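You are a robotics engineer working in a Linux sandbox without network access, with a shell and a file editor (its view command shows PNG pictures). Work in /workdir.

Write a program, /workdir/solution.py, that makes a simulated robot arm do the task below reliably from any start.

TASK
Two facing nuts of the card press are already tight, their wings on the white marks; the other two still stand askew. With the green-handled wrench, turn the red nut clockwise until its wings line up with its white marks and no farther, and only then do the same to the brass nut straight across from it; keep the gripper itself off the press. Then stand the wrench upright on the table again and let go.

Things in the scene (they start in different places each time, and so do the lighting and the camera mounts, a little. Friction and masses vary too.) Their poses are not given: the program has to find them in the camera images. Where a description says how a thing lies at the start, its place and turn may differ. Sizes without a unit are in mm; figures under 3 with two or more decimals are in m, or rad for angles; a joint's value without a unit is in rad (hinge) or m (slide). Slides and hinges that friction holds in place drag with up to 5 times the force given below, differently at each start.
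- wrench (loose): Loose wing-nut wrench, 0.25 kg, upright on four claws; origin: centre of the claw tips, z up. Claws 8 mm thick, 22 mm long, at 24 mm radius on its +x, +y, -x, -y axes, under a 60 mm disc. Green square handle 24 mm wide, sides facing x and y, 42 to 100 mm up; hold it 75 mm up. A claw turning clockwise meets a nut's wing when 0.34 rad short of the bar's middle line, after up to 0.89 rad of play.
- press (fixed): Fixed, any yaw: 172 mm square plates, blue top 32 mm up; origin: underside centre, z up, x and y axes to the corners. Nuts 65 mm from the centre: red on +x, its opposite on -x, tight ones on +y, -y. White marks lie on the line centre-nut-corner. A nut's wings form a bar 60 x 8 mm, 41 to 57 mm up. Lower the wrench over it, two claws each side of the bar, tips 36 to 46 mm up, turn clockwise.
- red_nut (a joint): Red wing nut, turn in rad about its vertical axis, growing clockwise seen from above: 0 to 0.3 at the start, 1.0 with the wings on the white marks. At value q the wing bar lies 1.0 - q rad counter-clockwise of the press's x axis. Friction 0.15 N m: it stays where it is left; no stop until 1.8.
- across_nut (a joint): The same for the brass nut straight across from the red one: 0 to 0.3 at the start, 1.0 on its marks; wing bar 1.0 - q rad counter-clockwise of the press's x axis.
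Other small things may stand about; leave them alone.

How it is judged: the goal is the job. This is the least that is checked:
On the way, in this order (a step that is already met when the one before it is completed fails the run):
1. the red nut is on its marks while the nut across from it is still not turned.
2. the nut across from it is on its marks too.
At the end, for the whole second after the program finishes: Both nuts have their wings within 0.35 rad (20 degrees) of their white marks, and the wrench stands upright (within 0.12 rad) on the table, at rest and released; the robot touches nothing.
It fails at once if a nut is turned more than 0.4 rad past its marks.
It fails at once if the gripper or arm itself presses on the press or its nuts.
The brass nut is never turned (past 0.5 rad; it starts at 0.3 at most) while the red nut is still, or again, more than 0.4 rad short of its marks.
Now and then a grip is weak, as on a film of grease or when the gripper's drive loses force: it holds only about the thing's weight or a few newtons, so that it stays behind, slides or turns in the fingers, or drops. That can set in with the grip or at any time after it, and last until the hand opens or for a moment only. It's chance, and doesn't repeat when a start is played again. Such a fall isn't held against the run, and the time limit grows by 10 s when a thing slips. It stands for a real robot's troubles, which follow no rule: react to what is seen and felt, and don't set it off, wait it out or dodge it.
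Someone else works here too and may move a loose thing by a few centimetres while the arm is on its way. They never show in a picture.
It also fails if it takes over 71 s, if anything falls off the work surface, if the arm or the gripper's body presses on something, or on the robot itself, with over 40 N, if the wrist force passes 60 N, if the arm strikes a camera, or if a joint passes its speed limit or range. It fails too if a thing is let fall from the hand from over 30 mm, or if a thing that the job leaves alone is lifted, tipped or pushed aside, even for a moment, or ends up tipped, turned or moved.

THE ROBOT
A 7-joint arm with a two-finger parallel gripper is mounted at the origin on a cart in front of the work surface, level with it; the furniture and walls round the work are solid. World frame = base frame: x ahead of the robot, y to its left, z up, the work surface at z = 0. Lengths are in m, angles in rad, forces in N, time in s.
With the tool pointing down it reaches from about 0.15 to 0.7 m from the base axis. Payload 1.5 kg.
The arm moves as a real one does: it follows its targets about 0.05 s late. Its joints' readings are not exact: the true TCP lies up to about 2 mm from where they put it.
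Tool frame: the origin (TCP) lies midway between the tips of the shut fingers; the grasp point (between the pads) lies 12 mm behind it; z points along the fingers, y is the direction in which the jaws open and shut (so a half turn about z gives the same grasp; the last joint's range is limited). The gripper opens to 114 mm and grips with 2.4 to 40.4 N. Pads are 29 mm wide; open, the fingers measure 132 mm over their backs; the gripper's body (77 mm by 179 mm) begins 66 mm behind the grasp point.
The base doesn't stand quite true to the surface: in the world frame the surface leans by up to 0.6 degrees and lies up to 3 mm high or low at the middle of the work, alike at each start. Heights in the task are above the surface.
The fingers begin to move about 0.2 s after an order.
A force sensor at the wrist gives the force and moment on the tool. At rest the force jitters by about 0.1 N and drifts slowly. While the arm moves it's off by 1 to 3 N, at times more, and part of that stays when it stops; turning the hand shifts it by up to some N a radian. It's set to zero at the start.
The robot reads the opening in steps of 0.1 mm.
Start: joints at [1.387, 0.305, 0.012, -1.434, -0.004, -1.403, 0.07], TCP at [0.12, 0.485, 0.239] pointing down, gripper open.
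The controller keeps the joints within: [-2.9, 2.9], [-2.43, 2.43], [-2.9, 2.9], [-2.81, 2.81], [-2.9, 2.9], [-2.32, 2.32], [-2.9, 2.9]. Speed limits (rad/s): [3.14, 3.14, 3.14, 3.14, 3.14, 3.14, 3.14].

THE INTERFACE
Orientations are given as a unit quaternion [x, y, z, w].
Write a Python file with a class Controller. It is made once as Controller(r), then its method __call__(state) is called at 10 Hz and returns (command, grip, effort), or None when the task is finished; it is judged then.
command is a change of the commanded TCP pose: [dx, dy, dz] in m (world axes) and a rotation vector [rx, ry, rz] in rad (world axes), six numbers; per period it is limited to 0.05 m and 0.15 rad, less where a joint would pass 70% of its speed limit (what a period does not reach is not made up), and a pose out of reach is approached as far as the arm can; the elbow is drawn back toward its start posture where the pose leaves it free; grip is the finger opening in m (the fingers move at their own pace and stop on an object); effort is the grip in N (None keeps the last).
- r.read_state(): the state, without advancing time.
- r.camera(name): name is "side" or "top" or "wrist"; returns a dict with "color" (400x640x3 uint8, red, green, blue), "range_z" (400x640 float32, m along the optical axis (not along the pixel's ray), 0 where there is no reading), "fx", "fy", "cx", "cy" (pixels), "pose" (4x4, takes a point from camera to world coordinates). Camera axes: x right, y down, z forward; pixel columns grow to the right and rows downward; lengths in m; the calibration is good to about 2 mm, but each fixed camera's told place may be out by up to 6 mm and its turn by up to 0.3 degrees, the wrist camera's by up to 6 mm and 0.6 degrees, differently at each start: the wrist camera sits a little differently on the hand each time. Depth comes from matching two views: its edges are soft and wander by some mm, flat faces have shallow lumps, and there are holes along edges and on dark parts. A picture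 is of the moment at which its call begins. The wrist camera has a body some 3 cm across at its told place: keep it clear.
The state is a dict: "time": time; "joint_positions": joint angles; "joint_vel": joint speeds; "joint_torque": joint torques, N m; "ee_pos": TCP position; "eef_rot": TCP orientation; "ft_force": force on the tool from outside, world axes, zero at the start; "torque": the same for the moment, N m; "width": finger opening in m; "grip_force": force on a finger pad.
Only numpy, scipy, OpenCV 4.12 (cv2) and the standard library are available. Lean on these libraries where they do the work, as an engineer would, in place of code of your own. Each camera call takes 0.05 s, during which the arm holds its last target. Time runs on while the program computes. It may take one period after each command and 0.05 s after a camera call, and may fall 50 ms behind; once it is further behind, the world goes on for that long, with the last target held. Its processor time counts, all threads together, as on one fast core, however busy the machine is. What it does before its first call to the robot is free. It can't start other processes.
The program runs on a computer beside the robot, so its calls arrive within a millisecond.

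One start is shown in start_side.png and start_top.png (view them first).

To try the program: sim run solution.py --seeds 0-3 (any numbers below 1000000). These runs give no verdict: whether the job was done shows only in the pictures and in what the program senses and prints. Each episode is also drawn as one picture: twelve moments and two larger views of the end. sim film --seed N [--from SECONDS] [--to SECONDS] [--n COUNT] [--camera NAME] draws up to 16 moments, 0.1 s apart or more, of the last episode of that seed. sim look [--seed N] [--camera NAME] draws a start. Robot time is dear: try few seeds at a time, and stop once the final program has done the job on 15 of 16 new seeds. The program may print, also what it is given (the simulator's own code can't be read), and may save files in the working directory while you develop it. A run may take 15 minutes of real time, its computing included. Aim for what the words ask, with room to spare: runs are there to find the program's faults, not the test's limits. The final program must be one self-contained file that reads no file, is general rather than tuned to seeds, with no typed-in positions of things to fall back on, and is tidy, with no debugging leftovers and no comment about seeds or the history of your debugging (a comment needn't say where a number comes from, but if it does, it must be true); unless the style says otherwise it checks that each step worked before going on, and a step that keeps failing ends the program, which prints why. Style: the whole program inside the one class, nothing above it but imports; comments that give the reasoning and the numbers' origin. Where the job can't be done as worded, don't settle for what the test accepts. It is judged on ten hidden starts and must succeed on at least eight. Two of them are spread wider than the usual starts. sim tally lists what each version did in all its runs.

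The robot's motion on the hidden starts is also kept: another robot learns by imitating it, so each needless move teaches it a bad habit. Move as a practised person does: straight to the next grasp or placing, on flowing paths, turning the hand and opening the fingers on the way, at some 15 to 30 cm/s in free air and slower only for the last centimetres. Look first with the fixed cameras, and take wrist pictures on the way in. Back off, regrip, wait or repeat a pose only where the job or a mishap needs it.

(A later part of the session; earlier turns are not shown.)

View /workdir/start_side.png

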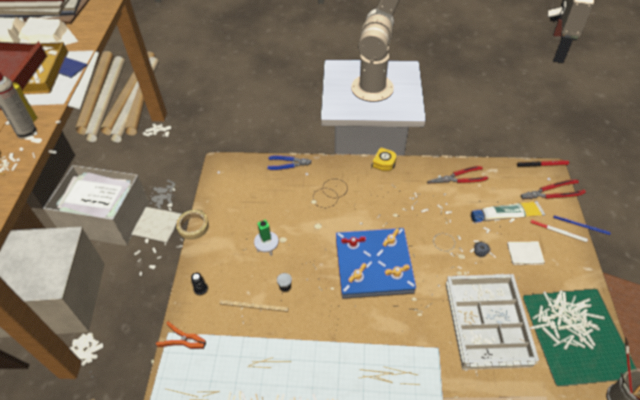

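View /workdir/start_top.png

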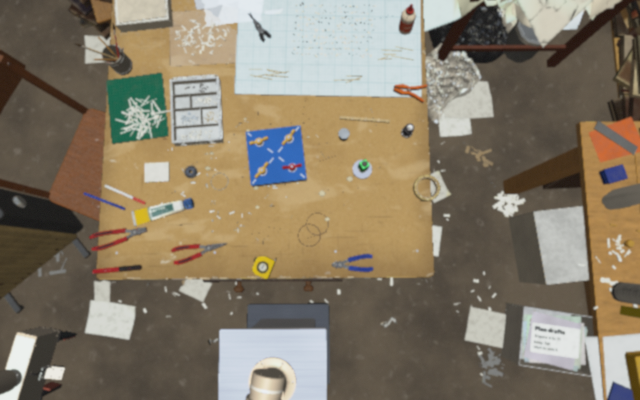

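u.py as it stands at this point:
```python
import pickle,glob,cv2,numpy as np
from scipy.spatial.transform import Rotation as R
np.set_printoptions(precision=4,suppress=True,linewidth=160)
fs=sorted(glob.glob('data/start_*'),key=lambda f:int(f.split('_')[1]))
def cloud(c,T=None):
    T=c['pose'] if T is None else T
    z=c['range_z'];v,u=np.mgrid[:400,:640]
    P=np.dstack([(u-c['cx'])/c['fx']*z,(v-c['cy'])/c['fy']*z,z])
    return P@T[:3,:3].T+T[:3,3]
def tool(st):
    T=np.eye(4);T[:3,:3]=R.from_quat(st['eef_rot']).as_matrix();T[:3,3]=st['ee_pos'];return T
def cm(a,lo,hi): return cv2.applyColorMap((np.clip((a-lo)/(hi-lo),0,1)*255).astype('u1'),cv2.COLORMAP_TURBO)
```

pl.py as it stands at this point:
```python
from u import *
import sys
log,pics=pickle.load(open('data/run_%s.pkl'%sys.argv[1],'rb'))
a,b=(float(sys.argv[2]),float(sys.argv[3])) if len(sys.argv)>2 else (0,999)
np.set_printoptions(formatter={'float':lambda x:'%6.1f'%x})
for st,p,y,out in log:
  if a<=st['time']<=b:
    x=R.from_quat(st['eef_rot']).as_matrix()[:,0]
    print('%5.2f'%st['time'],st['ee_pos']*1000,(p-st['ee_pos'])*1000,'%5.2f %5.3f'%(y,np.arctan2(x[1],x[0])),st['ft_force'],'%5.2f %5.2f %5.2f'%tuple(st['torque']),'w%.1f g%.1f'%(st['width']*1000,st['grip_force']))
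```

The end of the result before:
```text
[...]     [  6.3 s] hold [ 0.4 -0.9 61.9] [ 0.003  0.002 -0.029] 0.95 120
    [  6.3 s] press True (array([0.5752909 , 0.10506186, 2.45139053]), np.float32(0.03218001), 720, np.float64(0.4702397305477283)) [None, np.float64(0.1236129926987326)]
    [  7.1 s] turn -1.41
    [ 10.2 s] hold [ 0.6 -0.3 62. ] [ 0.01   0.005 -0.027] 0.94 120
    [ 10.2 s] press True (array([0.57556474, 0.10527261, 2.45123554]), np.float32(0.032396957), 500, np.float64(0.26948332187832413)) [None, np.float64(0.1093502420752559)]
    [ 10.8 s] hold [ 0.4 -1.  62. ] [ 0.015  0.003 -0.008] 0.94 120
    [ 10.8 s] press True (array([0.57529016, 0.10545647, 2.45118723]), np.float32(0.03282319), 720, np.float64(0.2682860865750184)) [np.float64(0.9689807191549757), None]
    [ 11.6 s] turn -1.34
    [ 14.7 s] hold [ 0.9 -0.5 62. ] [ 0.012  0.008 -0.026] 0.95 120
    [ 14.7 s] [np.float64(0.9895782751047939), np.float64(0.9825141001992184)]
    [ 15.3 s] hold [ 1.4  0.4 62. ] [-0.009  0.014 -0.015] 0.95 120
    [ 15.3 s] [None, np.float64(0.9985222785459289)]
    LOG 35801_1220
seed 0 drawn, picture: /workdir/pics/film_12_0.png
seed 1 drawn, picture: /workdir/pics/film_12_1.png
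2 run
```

```bash
cd /workdir; python pl.py 35821_1218 2.5 19; cat > pv.py <<'E'
from u import *
import sys
log,pics=pickle.load(open('data/run_%s.pkl'%sys.argv[1],'rb'))
a,b=(float(sys.argv[2]),float(sys.argv[3])) if len(sys.argv)>2 else (.2,999)
ims=[]
for c in pics:
    if a<=c['st']['time']<=b:
        im=c['color'][:,:,::-1].copy();cv2.putText(im,'%.2f'%c['st']['time'],(5,390),0,.8,(0,255,255),2);ims.append(im)
ims=ims[:12];ims+=[ims[0]*0]*(-len(ims)%3)
cv2.imwrite('a.png',np.vstack([np.hstack(ims[i:i+3]) for i in range(0,len(ims),3)]))
E
python pv.py 35821_1218
```

View /workdir/a.png

View /workdir/pics/film_12_0.png

```text
 2.55 [ 454.4   -8.1  183.0] [  22.6  -32.8  -10.2]  0.52 0.567 [   0.0   -0.1    0.0]  0.00 -0.01 -0.00 w56.0 g0.0
 2.65 [ 469.9  -31.0  178.0] [  22.5  -32.5  -10.4]  0.47 0.532 [   0.5   -0.2    0.2] -0.00 -0.00  0.01 w56.0 g0.0
 2.80 [ 484.3  -50.7  172.9] [  23.5  -35.0  -10.5]  0.38 0.480 [   1.3    0.6   -0.8] -0.03  0.01 -0.10 w56.0 g0.0
 2.90 [ 500.2  -73.8  168.1] [  23.0  -33.8  -10.9]  0.26 0.417 [   0.6   -1.1    0.8] -0.02  0.00  0.01 w56.0 g0.0
 3.00 [ 515.1  -98.7  162.8] [  23.4  -30.6  -10.8]  0.11 0.309 [  -1.1   -3.6    0.9] -0.14  0.01 -0.01 w56.0 g0.0
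 3.10 [ 532.7 -118.7  157.4] [  21.3  -32.3  -10.6] -0.05 0.177 [   1.9    1.2    0.6] -0.01 -0.07  0.01 w56.0 g0.0
 3.25 [ 547.9 -134.9  152.5] [  21.6  -37.8  -10.9] -0.21 0.025 [   2.5    4.6    0.6]  0.49 -0.19  0.02 w56.0 g0.0
 3.35 [ 562.3 -158.5  147.6] [  18.5  -29.5   -9.6] -0.32 -0.116 [  -1.7   -2.2    0.8] -0.04  0.13 -0.02 w56.0 g0.0
 3.45 [ 576.4 -182.4  142.6] [  11.2  -14.8   -6.9] -0.40 -0.261 [  -0.1   -2.6    1.2] -0.21 -0.00  0.02 w56.0 g0.0
 3.55 [ 585.0 -195.1  139.7] [   4.8   -5.3   -4.7] -0.41 -0.354 [   1.6   -1.9   -1.1] -0.08 -0.08  0.00 w56.0 g0.0
 3.70 [ 587.4 -198.5  138.2] [   2.3   -2.0   -7.0] -0.40 -0.394 [  -1.0   -0.3    0.1]  0.01  0.10 -0.00 w56.0 g0.0
 3.80 [ 593.4 -199.0  135.8] [  -3.8   -1.4  -15.9] -0.39 -0.398 [   0.6   -0.7    0.4] -0.01 -0.03 -0.03 w56.0 g0.0
 3.90 [ 595.1 -198.7  128.2] [  -5.4   -1.8  -22.4] -0.39 -0.387 [   1.3   -1.3   -0.2] -0.04 -0.07 -0.01 w56.0 g0.0
 4.00 [ 592.7 -198.0  113.5] [  -3.0   -2.5  -21.8] -0.39 -0.384 [  -0.5   -0.0   -0.2] -0.03 -0.00 -0.02 w56.0 g0.0
 4.10 [ 591.1 -199.2   98.5] [  -1.4   -1.3  -20.8] -0.39 -0.387 [   0.6   -1.1   -0.0] -0.06 -0.00  0.00 w56.0 g0.0
 4.20 [ 591.1 -200.4   84.3] [  -1.5   -0.1  -17.9] -0.39 -0.388 [   1.0   -1.3    0.7] -0.03 -0.03 -0.01 w56.0 g0.0
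 4.30 [ 591.0 -201.0   71.2] [  -1.3    0.5   -8.6] -0.39 -0.389 [   0.5   -0.8    0.1] -0.04 -0.01 -0.00 w56.0 g0.0
 4.40 [ 589.8 -200.7   63.2] [  -0.1    0.3   -0.6] -0.39 -0.390 [  -0.2   -0.3   -0.6] -0.03  0.00 -0.01 w56.0 g0.0
 4.50 [ 589.3 -200.8   60.4] [   0.4    0.3    2.2] -0.39 -0.391 [   0.4   -0.5   -0.4] -0.04 -0.02 -0.00 w49.1 g0.0
 4.60 [ 589.6 -200.8   59.1] [   0.1    0.3    3.5] -0.39 -0.391 [   0.6   -0.5   -0.3] -0.03 -0.03 -0.01 w38.2 g0.0
 4.70 [ 589.7 -200.4   60.3] [  -0.0   -0.0    2.3] -0.39 -0.392 [   0.3   -0.9    0.0] -0.04 -0.03  0.01 w27.0 g0.0
 4.80 [ 589.4 -199.9   61.3] [   0.3   -0.6    4.4] -0.39 -0.390 [   0.1   -0.7   -2.8] -0.04  0.00 -0.01 w23.9 g40.0
 4.90 [ 589.4 -199.7   63.5] [   0.2   -0.8   11.5] -0.39 -0.391 [   0.6   -0.8   -2.5] -0.04 -0.01 -0.01 w23.9 g40.0
 5.00 [ 587.2 -198.9   69.3] [   2.5   -1.6   21.2] -0.39 -0.392 [   0.8   -1.0   -3.4] -0.01 -0.01 -0.01 w23.9 g40.0
 5.10 [ 586.6 -198.7   82.3] [   3.1   -1.8   30.0] -0.39 -0.393 [  -0.9   -0.2   -4.4] -0.02 -0.01  0.01 w23.9 g40.0
 5.20 [ 590.3 -200.2  102.5] [  -0.6   -0.3   25.3] -0.39 -0.393 [   1.4   -2.0   -3.7] -0.03 -0.12 -0.02 w23.9 g40.0
 5.30 [ 589.1 -200.0  122.9] [   0.1    3.3   14.2] -0.38 -0.393 [   0.9   -1.2   -2.1] -0.03 -0.00 -0.01 w23.9 g40.0
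 5.40 [ 589.4 -199.8  135.4] [  -1.4   14.3    4.9] -0.35 -0.389 [  -0.2   -0.3   -2.9] -0.07 -0.01 -0.01 w23.9 g40.0
 5.50 [ 590.5 -195.7  142.3] [  -4.6   28.9   -2.1] -0.29 -0.371 [   0.0   -2.7   -1.5] -0.22 -0.06 -0.01 w23.9 g40.0
 5.60 [ 588.3 -179.1  143.0] [  -5.4   38.5   -2.8] -0.21 -0.325 [  -0.1   -1.3   -1.4] -0.15  0.04 -0.01 w23.9 g40.0
 5.70 [ 585.8 -154.8  141.5] [  -5.8   40.4   -1.3] -0.13 -0.255 [   0.9   -2.0   -1.6] -0.13 -0.05 -0.00 w23.9 g40.0
 5.80 [ 583.0 -126.4  141.8] [  -6.0   38.2   -1.5] -0.05 -0.172 [   1.2   -1.0   -1.7] -0.04  0.02 -0.02 w23.9 g40.0
 5.90 [ 580.6  -98.2  141.9] [  -6.7   36.2   -2.0]  0.03 -0.089 [   0.4   -2.4   -1.0] -0.04 -0.01  0.00 w23.9 g40.0
 6.05 [ 577.7  -77.6  141.4] [  -7.2   42.0   -2.4]  0.09 -0.003 [   1.9   -2.5   -2.7] -0.27 -0.19  0.07 w23.9 g40.0
 6.15 [ 570.3  -57.1  141.5] [  -3.5   48.1   -4.1]  0.16 0.050 [  -2.2   -2.0   -1.2] -0.26  0.21 -0.01 w23.9 g40.0
 6.25 [ 570.8  -20.6  139.3] [  -7.9   38.2   -4.1]  0.21 0.134 [  -0.1   -1.0   -2.0] -0.07 -0.11 -0.00 w23.9 g40.0
 6.35 [ 566.1    6.2  137.6] [  -6.0   30.3   -4.0]  0.25 0.189 [  -0.4   -1.1   -1.4] -0.06  0.00 -0.01 w23.9 g40.0
 6.45 [ 561.2   30.1  135.5] [  -2.8   17.9   -2.9]  0.28 0.238 [  -0.4    1.7   -2.8]  0.19  0.06  0.01 w23.9 g40.0
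 6.55 [ 560.7   45.5  134.1] [  -2.9    6.1   -1.9]  0.29 0.272 [  -0.8   -0.1   -2.7]  0.10  0.01  0.01 w23.9 g40.0
 6.70 [ 559.6   49.7  133.1] [  -1.9    1.3   -5.3]  0.29 0.286 [   1.2   -0.8   -2.0] -0.11 -0.05  0.00 w23.9 g40.0
 6.80 [ 558.8   48.4  131.2] [  -1.2    2.4  -11.3]  0.29 0.282 [   0.1   -0.5   -2.5] -0.01 -0.01 -0.01 w23.9 g40.0
 6.90 [ 558.6   48.2  127.1] [  -1.0    2.6  -15.1]  0.29 0.282 [   0.0   -0.6   -0.3] -0.03 -0.02  0.01 w23.9 g40.0
 7.00 [ 558.1   50.5  118.2] [  -0.4    0.3  -13.9]  0.29 0.284 [   0.4   -0.4   -2.0] -0.03 -0.01  0.01 w23.9 g40.0
 7.10 [ 557.5   52.2  108.6] [   0.2   -1.4  -12.1]  0.29 0.286 [   0.5    0.0   -1.8] -0.01 -0.02  0.01 w23.9 g40.0
 7.20 [ 557.3   53.4   99.7] [   0.3   -2.6   -7.1]  0.29 0.288 [   0.2   -0.1   -2.2] -0.00 -0.05  0.00 w23.9 g40.0
 7.30 [ 557.3   53.6   95.4] [   0.3   -2.8   -2.9]  0.27 0.286 [  -0.1    0.8    6.7]  0.20  0.03 -0.01 w23.9 g40.0
 7.40 [ 557.6   53.5   95.4] [   0.1   -2.7   -2.8]  0.21 0.278 [  -0.3    1.3    9.2]  0.21  0.18 -0.01 w23.9 g40.0
 7.50 [ 558.3   52.8   95.4] [  -0.6   -2.0   -2.8]  0.12 0.238 [   0.3    1.1    9.8]  0.12  0.03  0.02 w23.9 g40.0
 7.60 [ 559.1   52.0   95.4] [  -1.5   -1.2   -2.8]  0.03 0.164 [   0.6    0.5    9.0] -0.05  0.01  0.02 w23.9 g40.0
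 7.70 [ 559.5   51.5   95.4] [  -1.8   -0.7   -2.8] -0.05 0.077 [   0.9    0.4    8.4] -0.07 -0.11  0.03 w23.9 g40.0
 7.80 [ 559.5   51.1   95.4] [  -1.9   -0.4   -2.8] -0.14 -0.010 [   1.1    0.3    9.1] -0.12 -0.09  0.03 w23.9 g40.0
 7.90 [ 559.6   50.9   95.4] [  -1.9   -0.1   -2.8] -0.23 -0.097 [   0.9    0.4    9.6] -0.10 -0.06  0.05 w23.9 g40.0
 8.00 [ 559.3   50.9   95.4] [  -1.6   -0.1   -2.8] -0.32 -0.183 [  -0.4   -0.4    9.6] -0.11 -0.00  0.06 w23.9 g40.0
 8.10 [ 559.4   50.9   95.4] [  -1.8   -0.1   -2.8] -0.40 -0.247 [   0.4    0.2    9.5]  0.11  0.04  0.66 w23.9 g40.0
 8.20 [ 559.5   50.9   95.4] [  -1.8   -0.1   -2.8] -0.49 -0.334 [  -0.2    0.3    9.4]  0.08  0.03  0.66 w23.9 g40.0
 8.30 [ 559.6   50.8   95.4] [  -1.9    0.0   -2.8] -0.58 -0.421 [   1.0   -0.4    9.1]  0.03  0.01  0.67 w23.9 g40.0
 8.40 [ 559.7   50.7   95.4] [  -2.0    0.1   -2.8] -0.67 -0.508 [   0.6   -0.4    9.6]  0.04 -0.01  0.67 w23.9 g40.0
 8.50 [ 559.7   50.6   95.4] [  -2.1    0.2   -2.8] -0.75 -0.596 [   0.8   -0.1    8.9]  0.02 -0.02  0.66 w23.9 g40.0
 8.60 [ 559.8   50.5   95.4] [  -2.1    0.3   -2.8] -0.84 -0.683 [   1.2   -0.9    8.4] -0.02 -0.02  0.66 w23.9 g40.0
 8.70 [ 559.8   50.4   95.4] [  -2.2    0.4   -2.8] -0.90 -0.770 [   0.9   -1.1    9.1] -0.02 -0.02  0.66 w23.9 g40.0
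 8.80 [ 559.8   50.3   95.4] [  -2.2    0.5   -2.8] -0.92 -0.841 [   1.4   -0.3    8.5] -0.03 -0.01  0.65 w23.9 g40.0
 8.90 [ 559.9   50.3   95.4] [  -2.2    0.5   -2.8] -0.92 -0.879 [   1.1   -0.8    8.6] -0.02 -0.03  0.65 w23.9 g40.0
 9.00 [ 559.9   50.3   95.3] [  -2.3    0.5   -2.8] -0.92 -0.889 [   0.5   -0.5   11.0]  0.03  0.08  0.65 w23.9 g40.0
 9.10 [ 560.0   50.3   95.3] [  -2.3    0.5   -2.7] -0.90 -0.889 [   0.2   -0.3   14.9]  0.09  0.08  0.65 w23.9 g40.0
 9.20 [ 560.0   50.3   95.3] [  -2.4    0.5   -2.7] -0.84 -0.887 [   0.3   -0.7   13.5]  0.03  0.07  0.45 w23.9 g40.0
 9.30 [ 560.1   50.3   95.3] [  -2.4    0.5    0.3] -0.79 -0.875 [   0.4   -0.8   12.7] -0.03  0.06 -0.10 w23.9 g40.0
 9.40 [ 559.8   50.7   95.4] [  -2.2    0.1    9.2] -0.77 -0.821 [  -0.1   -1.1    9.1] -0.14  0.03 -0.03 w23.9 g40.0
 9.50 [ 557.3   51.0   96.0] [   0.4   -0.2   23.5] -0.77 -0.779 [   0.9   -0.2   -3.0]  0.02 -0.16  0.02 w23.9 g40.0
 9.60 [ 550.1   48.6  104.2] [   9.2    2.7   24.3] -0.75 -0.771 [   1.1   -2.4   -2.1] -0.15  0.02 -0.00 w23.9 g40.0
 9.70 [ 553.5   50.0  118.2] [  10.9    3.0   13.4] -0.70 -0.762 [   0.4   -0.6   -2.1] -0.06 -0.02 -0.00 w23.9 g40.0
 9.80 [ 559.6   52.1  126.8] [  13.0    3.5    4.7] -0.62 -0.732 [   0.1   -0.8   -1.7] -0.07 -0.01  0.00 w23.9 g40.0
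 9.90 [ 565.9   54.6  132.6] [  18.5    4.8   -1.1] -0.51 -0.664 [  -1.5   -0.6   -1.6] -0.09  0.10  0.00 w23.9 g40.0
10.00 [ 576.7   58.4  133.6] [  19.4    4.8   -2.1] -0.39 -0.564 [   0.1    0.5   -2.9] -0.06 -0.01 -0.01 w23.9 g40.0
10.10 [ 589.8   62.7  133.5] [  18.0    4.3   -1.9] -0.28 -0.448 [   1.2   -0.7   -2.5] -0.04 -0.03 -0.01 w23.9 g40.0
10.20 [ 602.3   66.6  133.6] [  17.3    4.2   -2.0] -0.17 -0.330 [  -0.1    0.3   -3.0] -0.04 -0.02 -0.01 w23.9 g40.0
10.35 [ 609.9   69.2  133.6] [  21.4    5.4   -2.1] -0.06 -0.216 [  -3.4   -2.5   -2.9] -0.13  0.45  0.01 w23.9 g40.0
10.45 [ 626.3   73.6  133.7] [  16.7    4.7   -2.2]  0.04 -0.115 [   0.9    0.3   -2.5] -0.04 -0.13 -0.00 w23.9 g40.0
10.55 [ 635.3   76.7  133.5] [  19.5    5.3   -2.1]  0.14 -0.008 [   0.1   -0.9   -1.6] -0.04  0.07  0.00 w23.9 g40.0
10.65 [ 648.1   80.5  133.4] [  18.4    5.2   -2.0]  0.24 0.095 [   0.9   -1.3   -1.5] -0.02 -0.02 -0.01 w23.9 g40.0
10.75 [ 661.3   84.4  133.5] [  13.6    4.0   -2.1]  0.31 0.193 [   0.7   -1.7   -1.2] -0.02 -0.08 -0.00 w23.9 g40.0
10.85 [ 671.2   87.6  133.2] [   8.8    2.4   -1.8]  0.35 0.275 [   0.0   -1.1   -3.1] -0.01 -0.06 -0.01 w23.9 g40.0
11.00 [ 674.4   88.7  133.1] [   7.3    1.8   -5.5]  0.36 0.324 [  -2.2   -1.3   -2.4] -0.13  0.33  0.00 w23.9 g40.0
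11.10 [ 682.4   90.5  130.8] [  -0.6    0.0  -11.0]  0.36 0.355 [   2.5   -0.5   -2.3]  0.03 -0.29 -0.01 w23.9 g40.0
11.20 [ 681.9   90.4  125.5] [  -0.1    0.1  -13.4]  0.36 0.363 [  -1.3    0.4   -2.4] -0.03  0.11 -0.00 w23.9 g40.0
11.30 [ 685.6   90.9  117.4] [  -3.8   -0.4  -13.2]  0.36 0.363 [   1.2   -0.5   -1.7]  0.02 -0.17  0.02 w23.9 g40.0
11.40 [ 681.5   89.8  108.0] [   0.3    0.7  -11.5]  0.36 0.362 [  -0.2   -0.8   -2.7] -0.05  0.07 -0.00 w23.9 g40.0
11.50 [ 682.0   89.9   99.4] [  -0.2    0.6   -6.8]  0.36 0.362 [   0.3   -0.5   -3.7] -0.03 -0.01  0.00 w23.9 g40.0
11.60 [ 682.6   90.1   96.3] [  -0.8    0.4   -3.8]  0.34 0.361 [  -0.1    0.3    9.7] -0.03  0.18  0.01 w23.9 g40.0
11.70 [ 682.7   90.2   96.3] [  -0.9    0.3   -3.7]  0.29 0.356 [  -0.7   -0.9    9.0] -0.18  0.27 -0.00 w23.9 g40.0
11.80 [ 682.9   90.0   96.3] [  -1.2    0.5   -3.7]  0.20 0.316 [   0.4   -0.2    8.4] -0.11 -0.01  0.03 w23.9 g40.0
11.90 [ 683.3   89.7   96.3] [  -1.5    0.9   -3.8]  0.11 0.242 [   1.1   -0.6    7.8] -0.12 -0.01  0.02 w23.9 g40.0
12.00 [ 683.6   89.3   96.3] [  -1.9    1.2   -3.8]  0.03 0.156 [   0.9   -1.0    7.1] -0.17 -0.01  0.02 w23.9 g40.0
12.10 [ 683.8   89.1   96.3] [  -2.0    1.4   -3.8] -0.06 0.069 [   0.6   -0.5    7.3] -0.17 -0.02  0.03 w23.9 g40.0
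12.20 [ 683.8   89.0   96.3] [  -2.0    1.5   -3.8] -0.15 -0.017 [   0.8   -1.1    8.3] -0.13  0.01  0.03 w23.9 g40.0
12.30 [ 682.6   89.5   96.3] [  -0.8    1.0   -3.8] -0.23 -0.095 [   0.6   -0.4    7.3] -0.08  0.03  0.36 w23.9 g40.0
12.40 [ 682.6   89.6   96.3] [  -0.8    0.9   -3.8] -0.32 -0.180 [  -0.3   -0.4    6.8] -0.09  0.01  0.28 w23.9 g40.0
12.50 [ 682.5   89.8   96.3] [  -0.8    0.7   -3.8] -0.41 -0.265 [   0.3   -0.2    7.1] -0.08 -0.01  0.27 w23.9 g40.0
12.60 [ 682.6   89.8   96.3] [  -0.8    0.7   -3.8] -0.49 -0.351 [   0.6   -0.4    7.8] -0.11 -0.00  0.29 w23.9 g40.0
12.70 [ 682.6   89.8   96.3] [  -0.8    0.7   -3.8] -0.58 -0.438 [   0.2   -1.7    7.5] -0.09 -0.01  0.29 w23.9 g40.0
12.80 [ 682.6   89.8   96.3] [  -0.8    0.7   -3.8] -0.67 -0.524 [  -0.0   -0.8    7.5] -0.11  0.04  0.31 w23.9 g40.0
12.90 [ 682.6   89.8   96.3] [  -0.8    0.7   -3.8] -0.75 -0.611 [   0.2   -1.1    7.1] -0.12  0.03  0.27 w23.9 g40.0
13.00 [ 682.6   89.8   96.3] [  -0.8    0.7   -3.8] -0.84 -0.698 [   0.6   -1.7    7.7] -0.12  0.02  0.26 w23.9 g40.0
13.10 [ 682.6   89.8   96.3] [  -0.8    0.7   -3.8] -0.90 -0.784 [   0.7   -0.5    7.1] -0.14  0.03  0.29 w23.9 g40.0
13.20 [ 682.6   89.8   96.3] [  -0.8    0.7   -3.8] -0.92 -0.855 [   0.4   -1.3    7.8] -0.16  0.04  0.26 w23.9 g40.0
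13.30 [ 682.6   89.8   96.3] [  -0.8    0.7   -3.8] -0.92 -0.892 [   0.8   -1.5    7.1] -0.17  0.04  0.27 w23.9 g40.0
13.40 [ 682.6   89.8   96.3] [  -0.8    0.7   -3.7] -0.92 -0.902 [   0.0   -1.2    8.1] -0.13  0.10  0.27 w23.9 g40.0
13.50 [ 682.7   89.8   96.3] [  -0.9    0.7   -3.7] -0.90 -0.902 [  -0.7   -1.2   10.0] -0.16  0.23  0.26 w23.9 g40.0
13.60 [ 682.7   89.9   96.2] [  -0.9    0.6   -3.6] -0.84 -0.898 [  -1.4   -1.2   12.7] -0.17  0.40  0.08 w23.9 g40.0
13.70 [ 683.0   90.0   96.2] [  -1.2    0.5   -0.6] -0.79 -0.873 [  -1.8   -1.2   12.8] -0.16  0.55 -0.06 w23.9 g40.0
13.80 [ 683.4   90.4   96.3] [  -1.6    0.1    8.3] -0.77 -0.817 [  -1.0   -1.8   10.0] -0.16  0.30 -0.04 w23.9 g40.0
13.90 [ 683.0   91.1   96.5] [  -1.2   -0.6   23.1] -0.77 -0.780 [   1.3   -2.0    0.8] -0.22 -0.22  0.01 w23.9 g40.0
14.00 [ 676.1   89.8  101.7] [   4.6   -2.8   26.9] -0.77 -0.764 [  -0.2   -1.3   -3.0] -0.21 -0.05  0.09 w23.9 g40.0
14.10 [ 678.2   89.9  115.5] [  -1.0  -13.8   16.0] -0.77 -0.768 [  -0.2    0.0   -0.8] -0.02 -0.02 -0.01 w23.9 g40.0
14.20 [ 676.7   88.2  126.2] [  -5.2  -30.0    5.3] -0.77 -0.761 [  -0.6    2.4   -2.2]  0.31  0.09 -0.01 w23.9 g40.0
14.30 [ 676.1   72.6  132.2] [ -12.5  -39.6   -0.6] -0.77 -0.760 [   2.0    1.2   -1.5]  0.13 -0.22 -0.00 w23.9 g40.0
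14.40 [ 669.0   48.8  132.8] [ -13.4  -40.9   -1.2] -0.77 -0.761 [   0.9   -1.4   -2.7]  0.02 -0.02 -0.01 w23.9 g40.0
14.50 [ 661.0   21.1  133.0] [ -13.3  -38.4   -1.5] -0.77 -0.763 [   0.7    0.1   -1.5] -0.08  0.01 -0.01 w23.9 g40.0
14.60 [ 653.2   -6.0  133.2] [ -13.5  -36.4   -1.6] -0.77 -0.766 [   0.2   -0.3   -2.2] -0.05 -0.01 -0.00 w23.9 g40.0
14.75 [ 645.1  -32.7  133.2] [ -13.3  -34.9   -1.6] -0.77 -0.772 [   0.3    2.5   -2.1]  0.41  0.02 -0.00 w23.9 g40.0
14.85 [ 637.1  -49.9  132.8] [ -13.3  -42.9   -1.3] -0.77 -0.768 [  -0.6    1.2   -3.4]  0.13 -0.01 -0.10 w23.9 g40.0
14.95 [ 628.0  -79.7  133.1] [ -12.1  -38.2   -1.6] -0.77 -0.767 [  -0.5   -1.8   -2.5] -0.11  0.01  0.01 w23.9 g40.0
15.05 [ 620.9 -107.4  133.3] [ -13.0  -35.6   -1.7] -0.77 -0.769 [  -0.4   -2.1   -1.4] -0.12  0.01 -0.01 w23.9 g40.0
15.15 [ 614.0 -131.5  133.3] [ -14.0  -36.7   -1.7] -0.77 -0.767 [  -0.5    0.3   -2.4] -0.06 -0.02 -0.01 w23.9 g40.0
15.25 [ 606.0 -155.6  133.3] [ -11.8  -30.5   -1.7] -0.77 -0.765 [   0.5   -0.1   -2.6] -0.06  0.01 -0.02 w23.9 g40.0
15.35 [ 598.4 -179.6  133.3] [  -7.6  -17.3   -1.7] -0.77 -0.767 [   0.6   -2.0   -3.5] -0.08 -0.01 -0.01 w23.9 g40.0
15.50 [ 591.2 -195.2  133.7] [  -1.6   -5.3   -5.9] -0.77 -0.776 [  -0.2   -1.1   -1.2]  0.03  0.01 -0.02 w23.9 g40.0
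15.60 [ 592.2 -195.9  131.9] [  -2.5   -4.6  -15.6] -0.77 -0.759 [   1.0   -0.3   -1.4]  0.10 -0.06  0.03 w23.9 g40.0
15.70 [ 593.0 -199.0  126.5] [  -3.3   -1.5  -24.5] -0.77 -0.764 [   0.6   -0.9   -0.7] -0.08 -0.02 -0.01 w23.9 g40.0
15.80 [ 591.2 -200.3  112.8] [  -1.5   -0.2  -25.0] -0.77 -0.766 [   0.6   -0.4   -1.9] -0.07 -0.00  0.01 w23.9 g40.0
15.90 [ 589.5 -200.7   96.8] [   0.2    0.2  -20.4] -0.77 -0.767 [   0.7   -0.6   -2.8] -0.04 -0.00  0.00 w23.9 g40.0
16.00 [ 589.0 -201.0   83.5] [   0.7    0.5  -12.4] -0.77 -0.768 [  -0.0   -0.7   -1.7] -0.05 -0.01 -0.01 w23.9 g40.0
16.10 [ 589.5 -201.2   74.0] [   0.1    0.7   -5.9] -0.77 -0.768 [   0.6   -0.7   -2.9] -0.04 -0.01  0.00 w23.9 g40.0
16.20 [ 589.8 -201.4   69.7] [  -0.1    0.9   -4.6] -0.77 -0.768 [   0.3   -1.1   -2.7] -0.03 -0.01 -0.01 w23.9 g40.0
16.30 [ 589.8 -201.2   66.6] [  -0.2    0.8   -4.5] -0.77 -0.768 [   0.5   -1.2   -2.4] -0.05 -0.03 -0.01 w23.9 g40.0
16.40 [ 589.6 -201.0   63.4] [   0.1    0.5   -2.8] -0.77 -0.768 [  -0.3   -1.2   -2.1] -0.02 -0.01 -0.01 w23.9 g40.0
16.50 [ 589.2 -200.7   60.8] [   0.5    0.2   -0.2] -0.77 -0.767 [   0.4   -0.4    1.1]  0.01 -0.03 -0.01 w23.9 g40.0
16.60 [ 589.3 -200.7   60.8] [   0.4    0.2   -0.2] -0.77 -0.767 [   0.4   -0.9    0.3] -0.03  0.01 -0.01 w23.9 g40.0
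16.70 [ 589.3 -200.7   60.8] [   0.4    0.2   -0.2] -0.77 -0.767 [   0.4   -0.7    1.8]  0.02  0.02 -0.01 w23.9 g40.0
16.80 [ 590.1 -200.8   60.0] [  -0.4    0.3    0.6] -0.77 -0.767 [   0.5   -0.7   -0.1] -0.03 -0.01 -0.01 w30.8 g0.0
16.90 [ 589.9 -200.6   59.6] [  -0.2    0.1    4.9] -0.77 -0.767 [   0.6   -0.8    0.1] -0.05 -0.00 -0.00 w41.6 g0.0
17.00 [ 588.5 -200.1   59.6] [   1.2   -0.4   16.6] -0.77 -0.767 [   0.2   -1.1    0.1] -0.05 -0.01 -0.01 w52.4 g0.0
17.10 [ 585.2 -198.9   64.8] [   4.5   -1.6   30.8] -0.77 -0.767 [   0.7   -0.6   -0.5] -0.04 -0.01 -0.00 w55.6 g0.0
17.20 [ 586.3 -199.5   82.6] [   3.4   -1.0   32.4] -0.77 -0.767 [   0.6   -1.5   -0.9] -0.05  0.01  0.00 w56.0 g0.0
17.30 [ 589.9 -200.8  104.6] [  -0.2    0.3   22.1] -0.77 -0.767 [  -0.2   -0.5    0.3] -0.05 -0.08 -0.00 w56.0 g0.0
17.40 [ 589.4 -200.6  121.1] [   0.3    0.1    9.5] -0.77 -0.767 [  -0.3   -0.7    0.1] -0.05 -0.02 -0.00 w56.0 g0.0
17.50 [ 590.3 -200.5  129.3] [  -0.6    0.0    1.3] -0.77 -0.767 [   0.3   -0.6    0.3] -0.06 -0.01 -0.00 w56.0 g0.0
```

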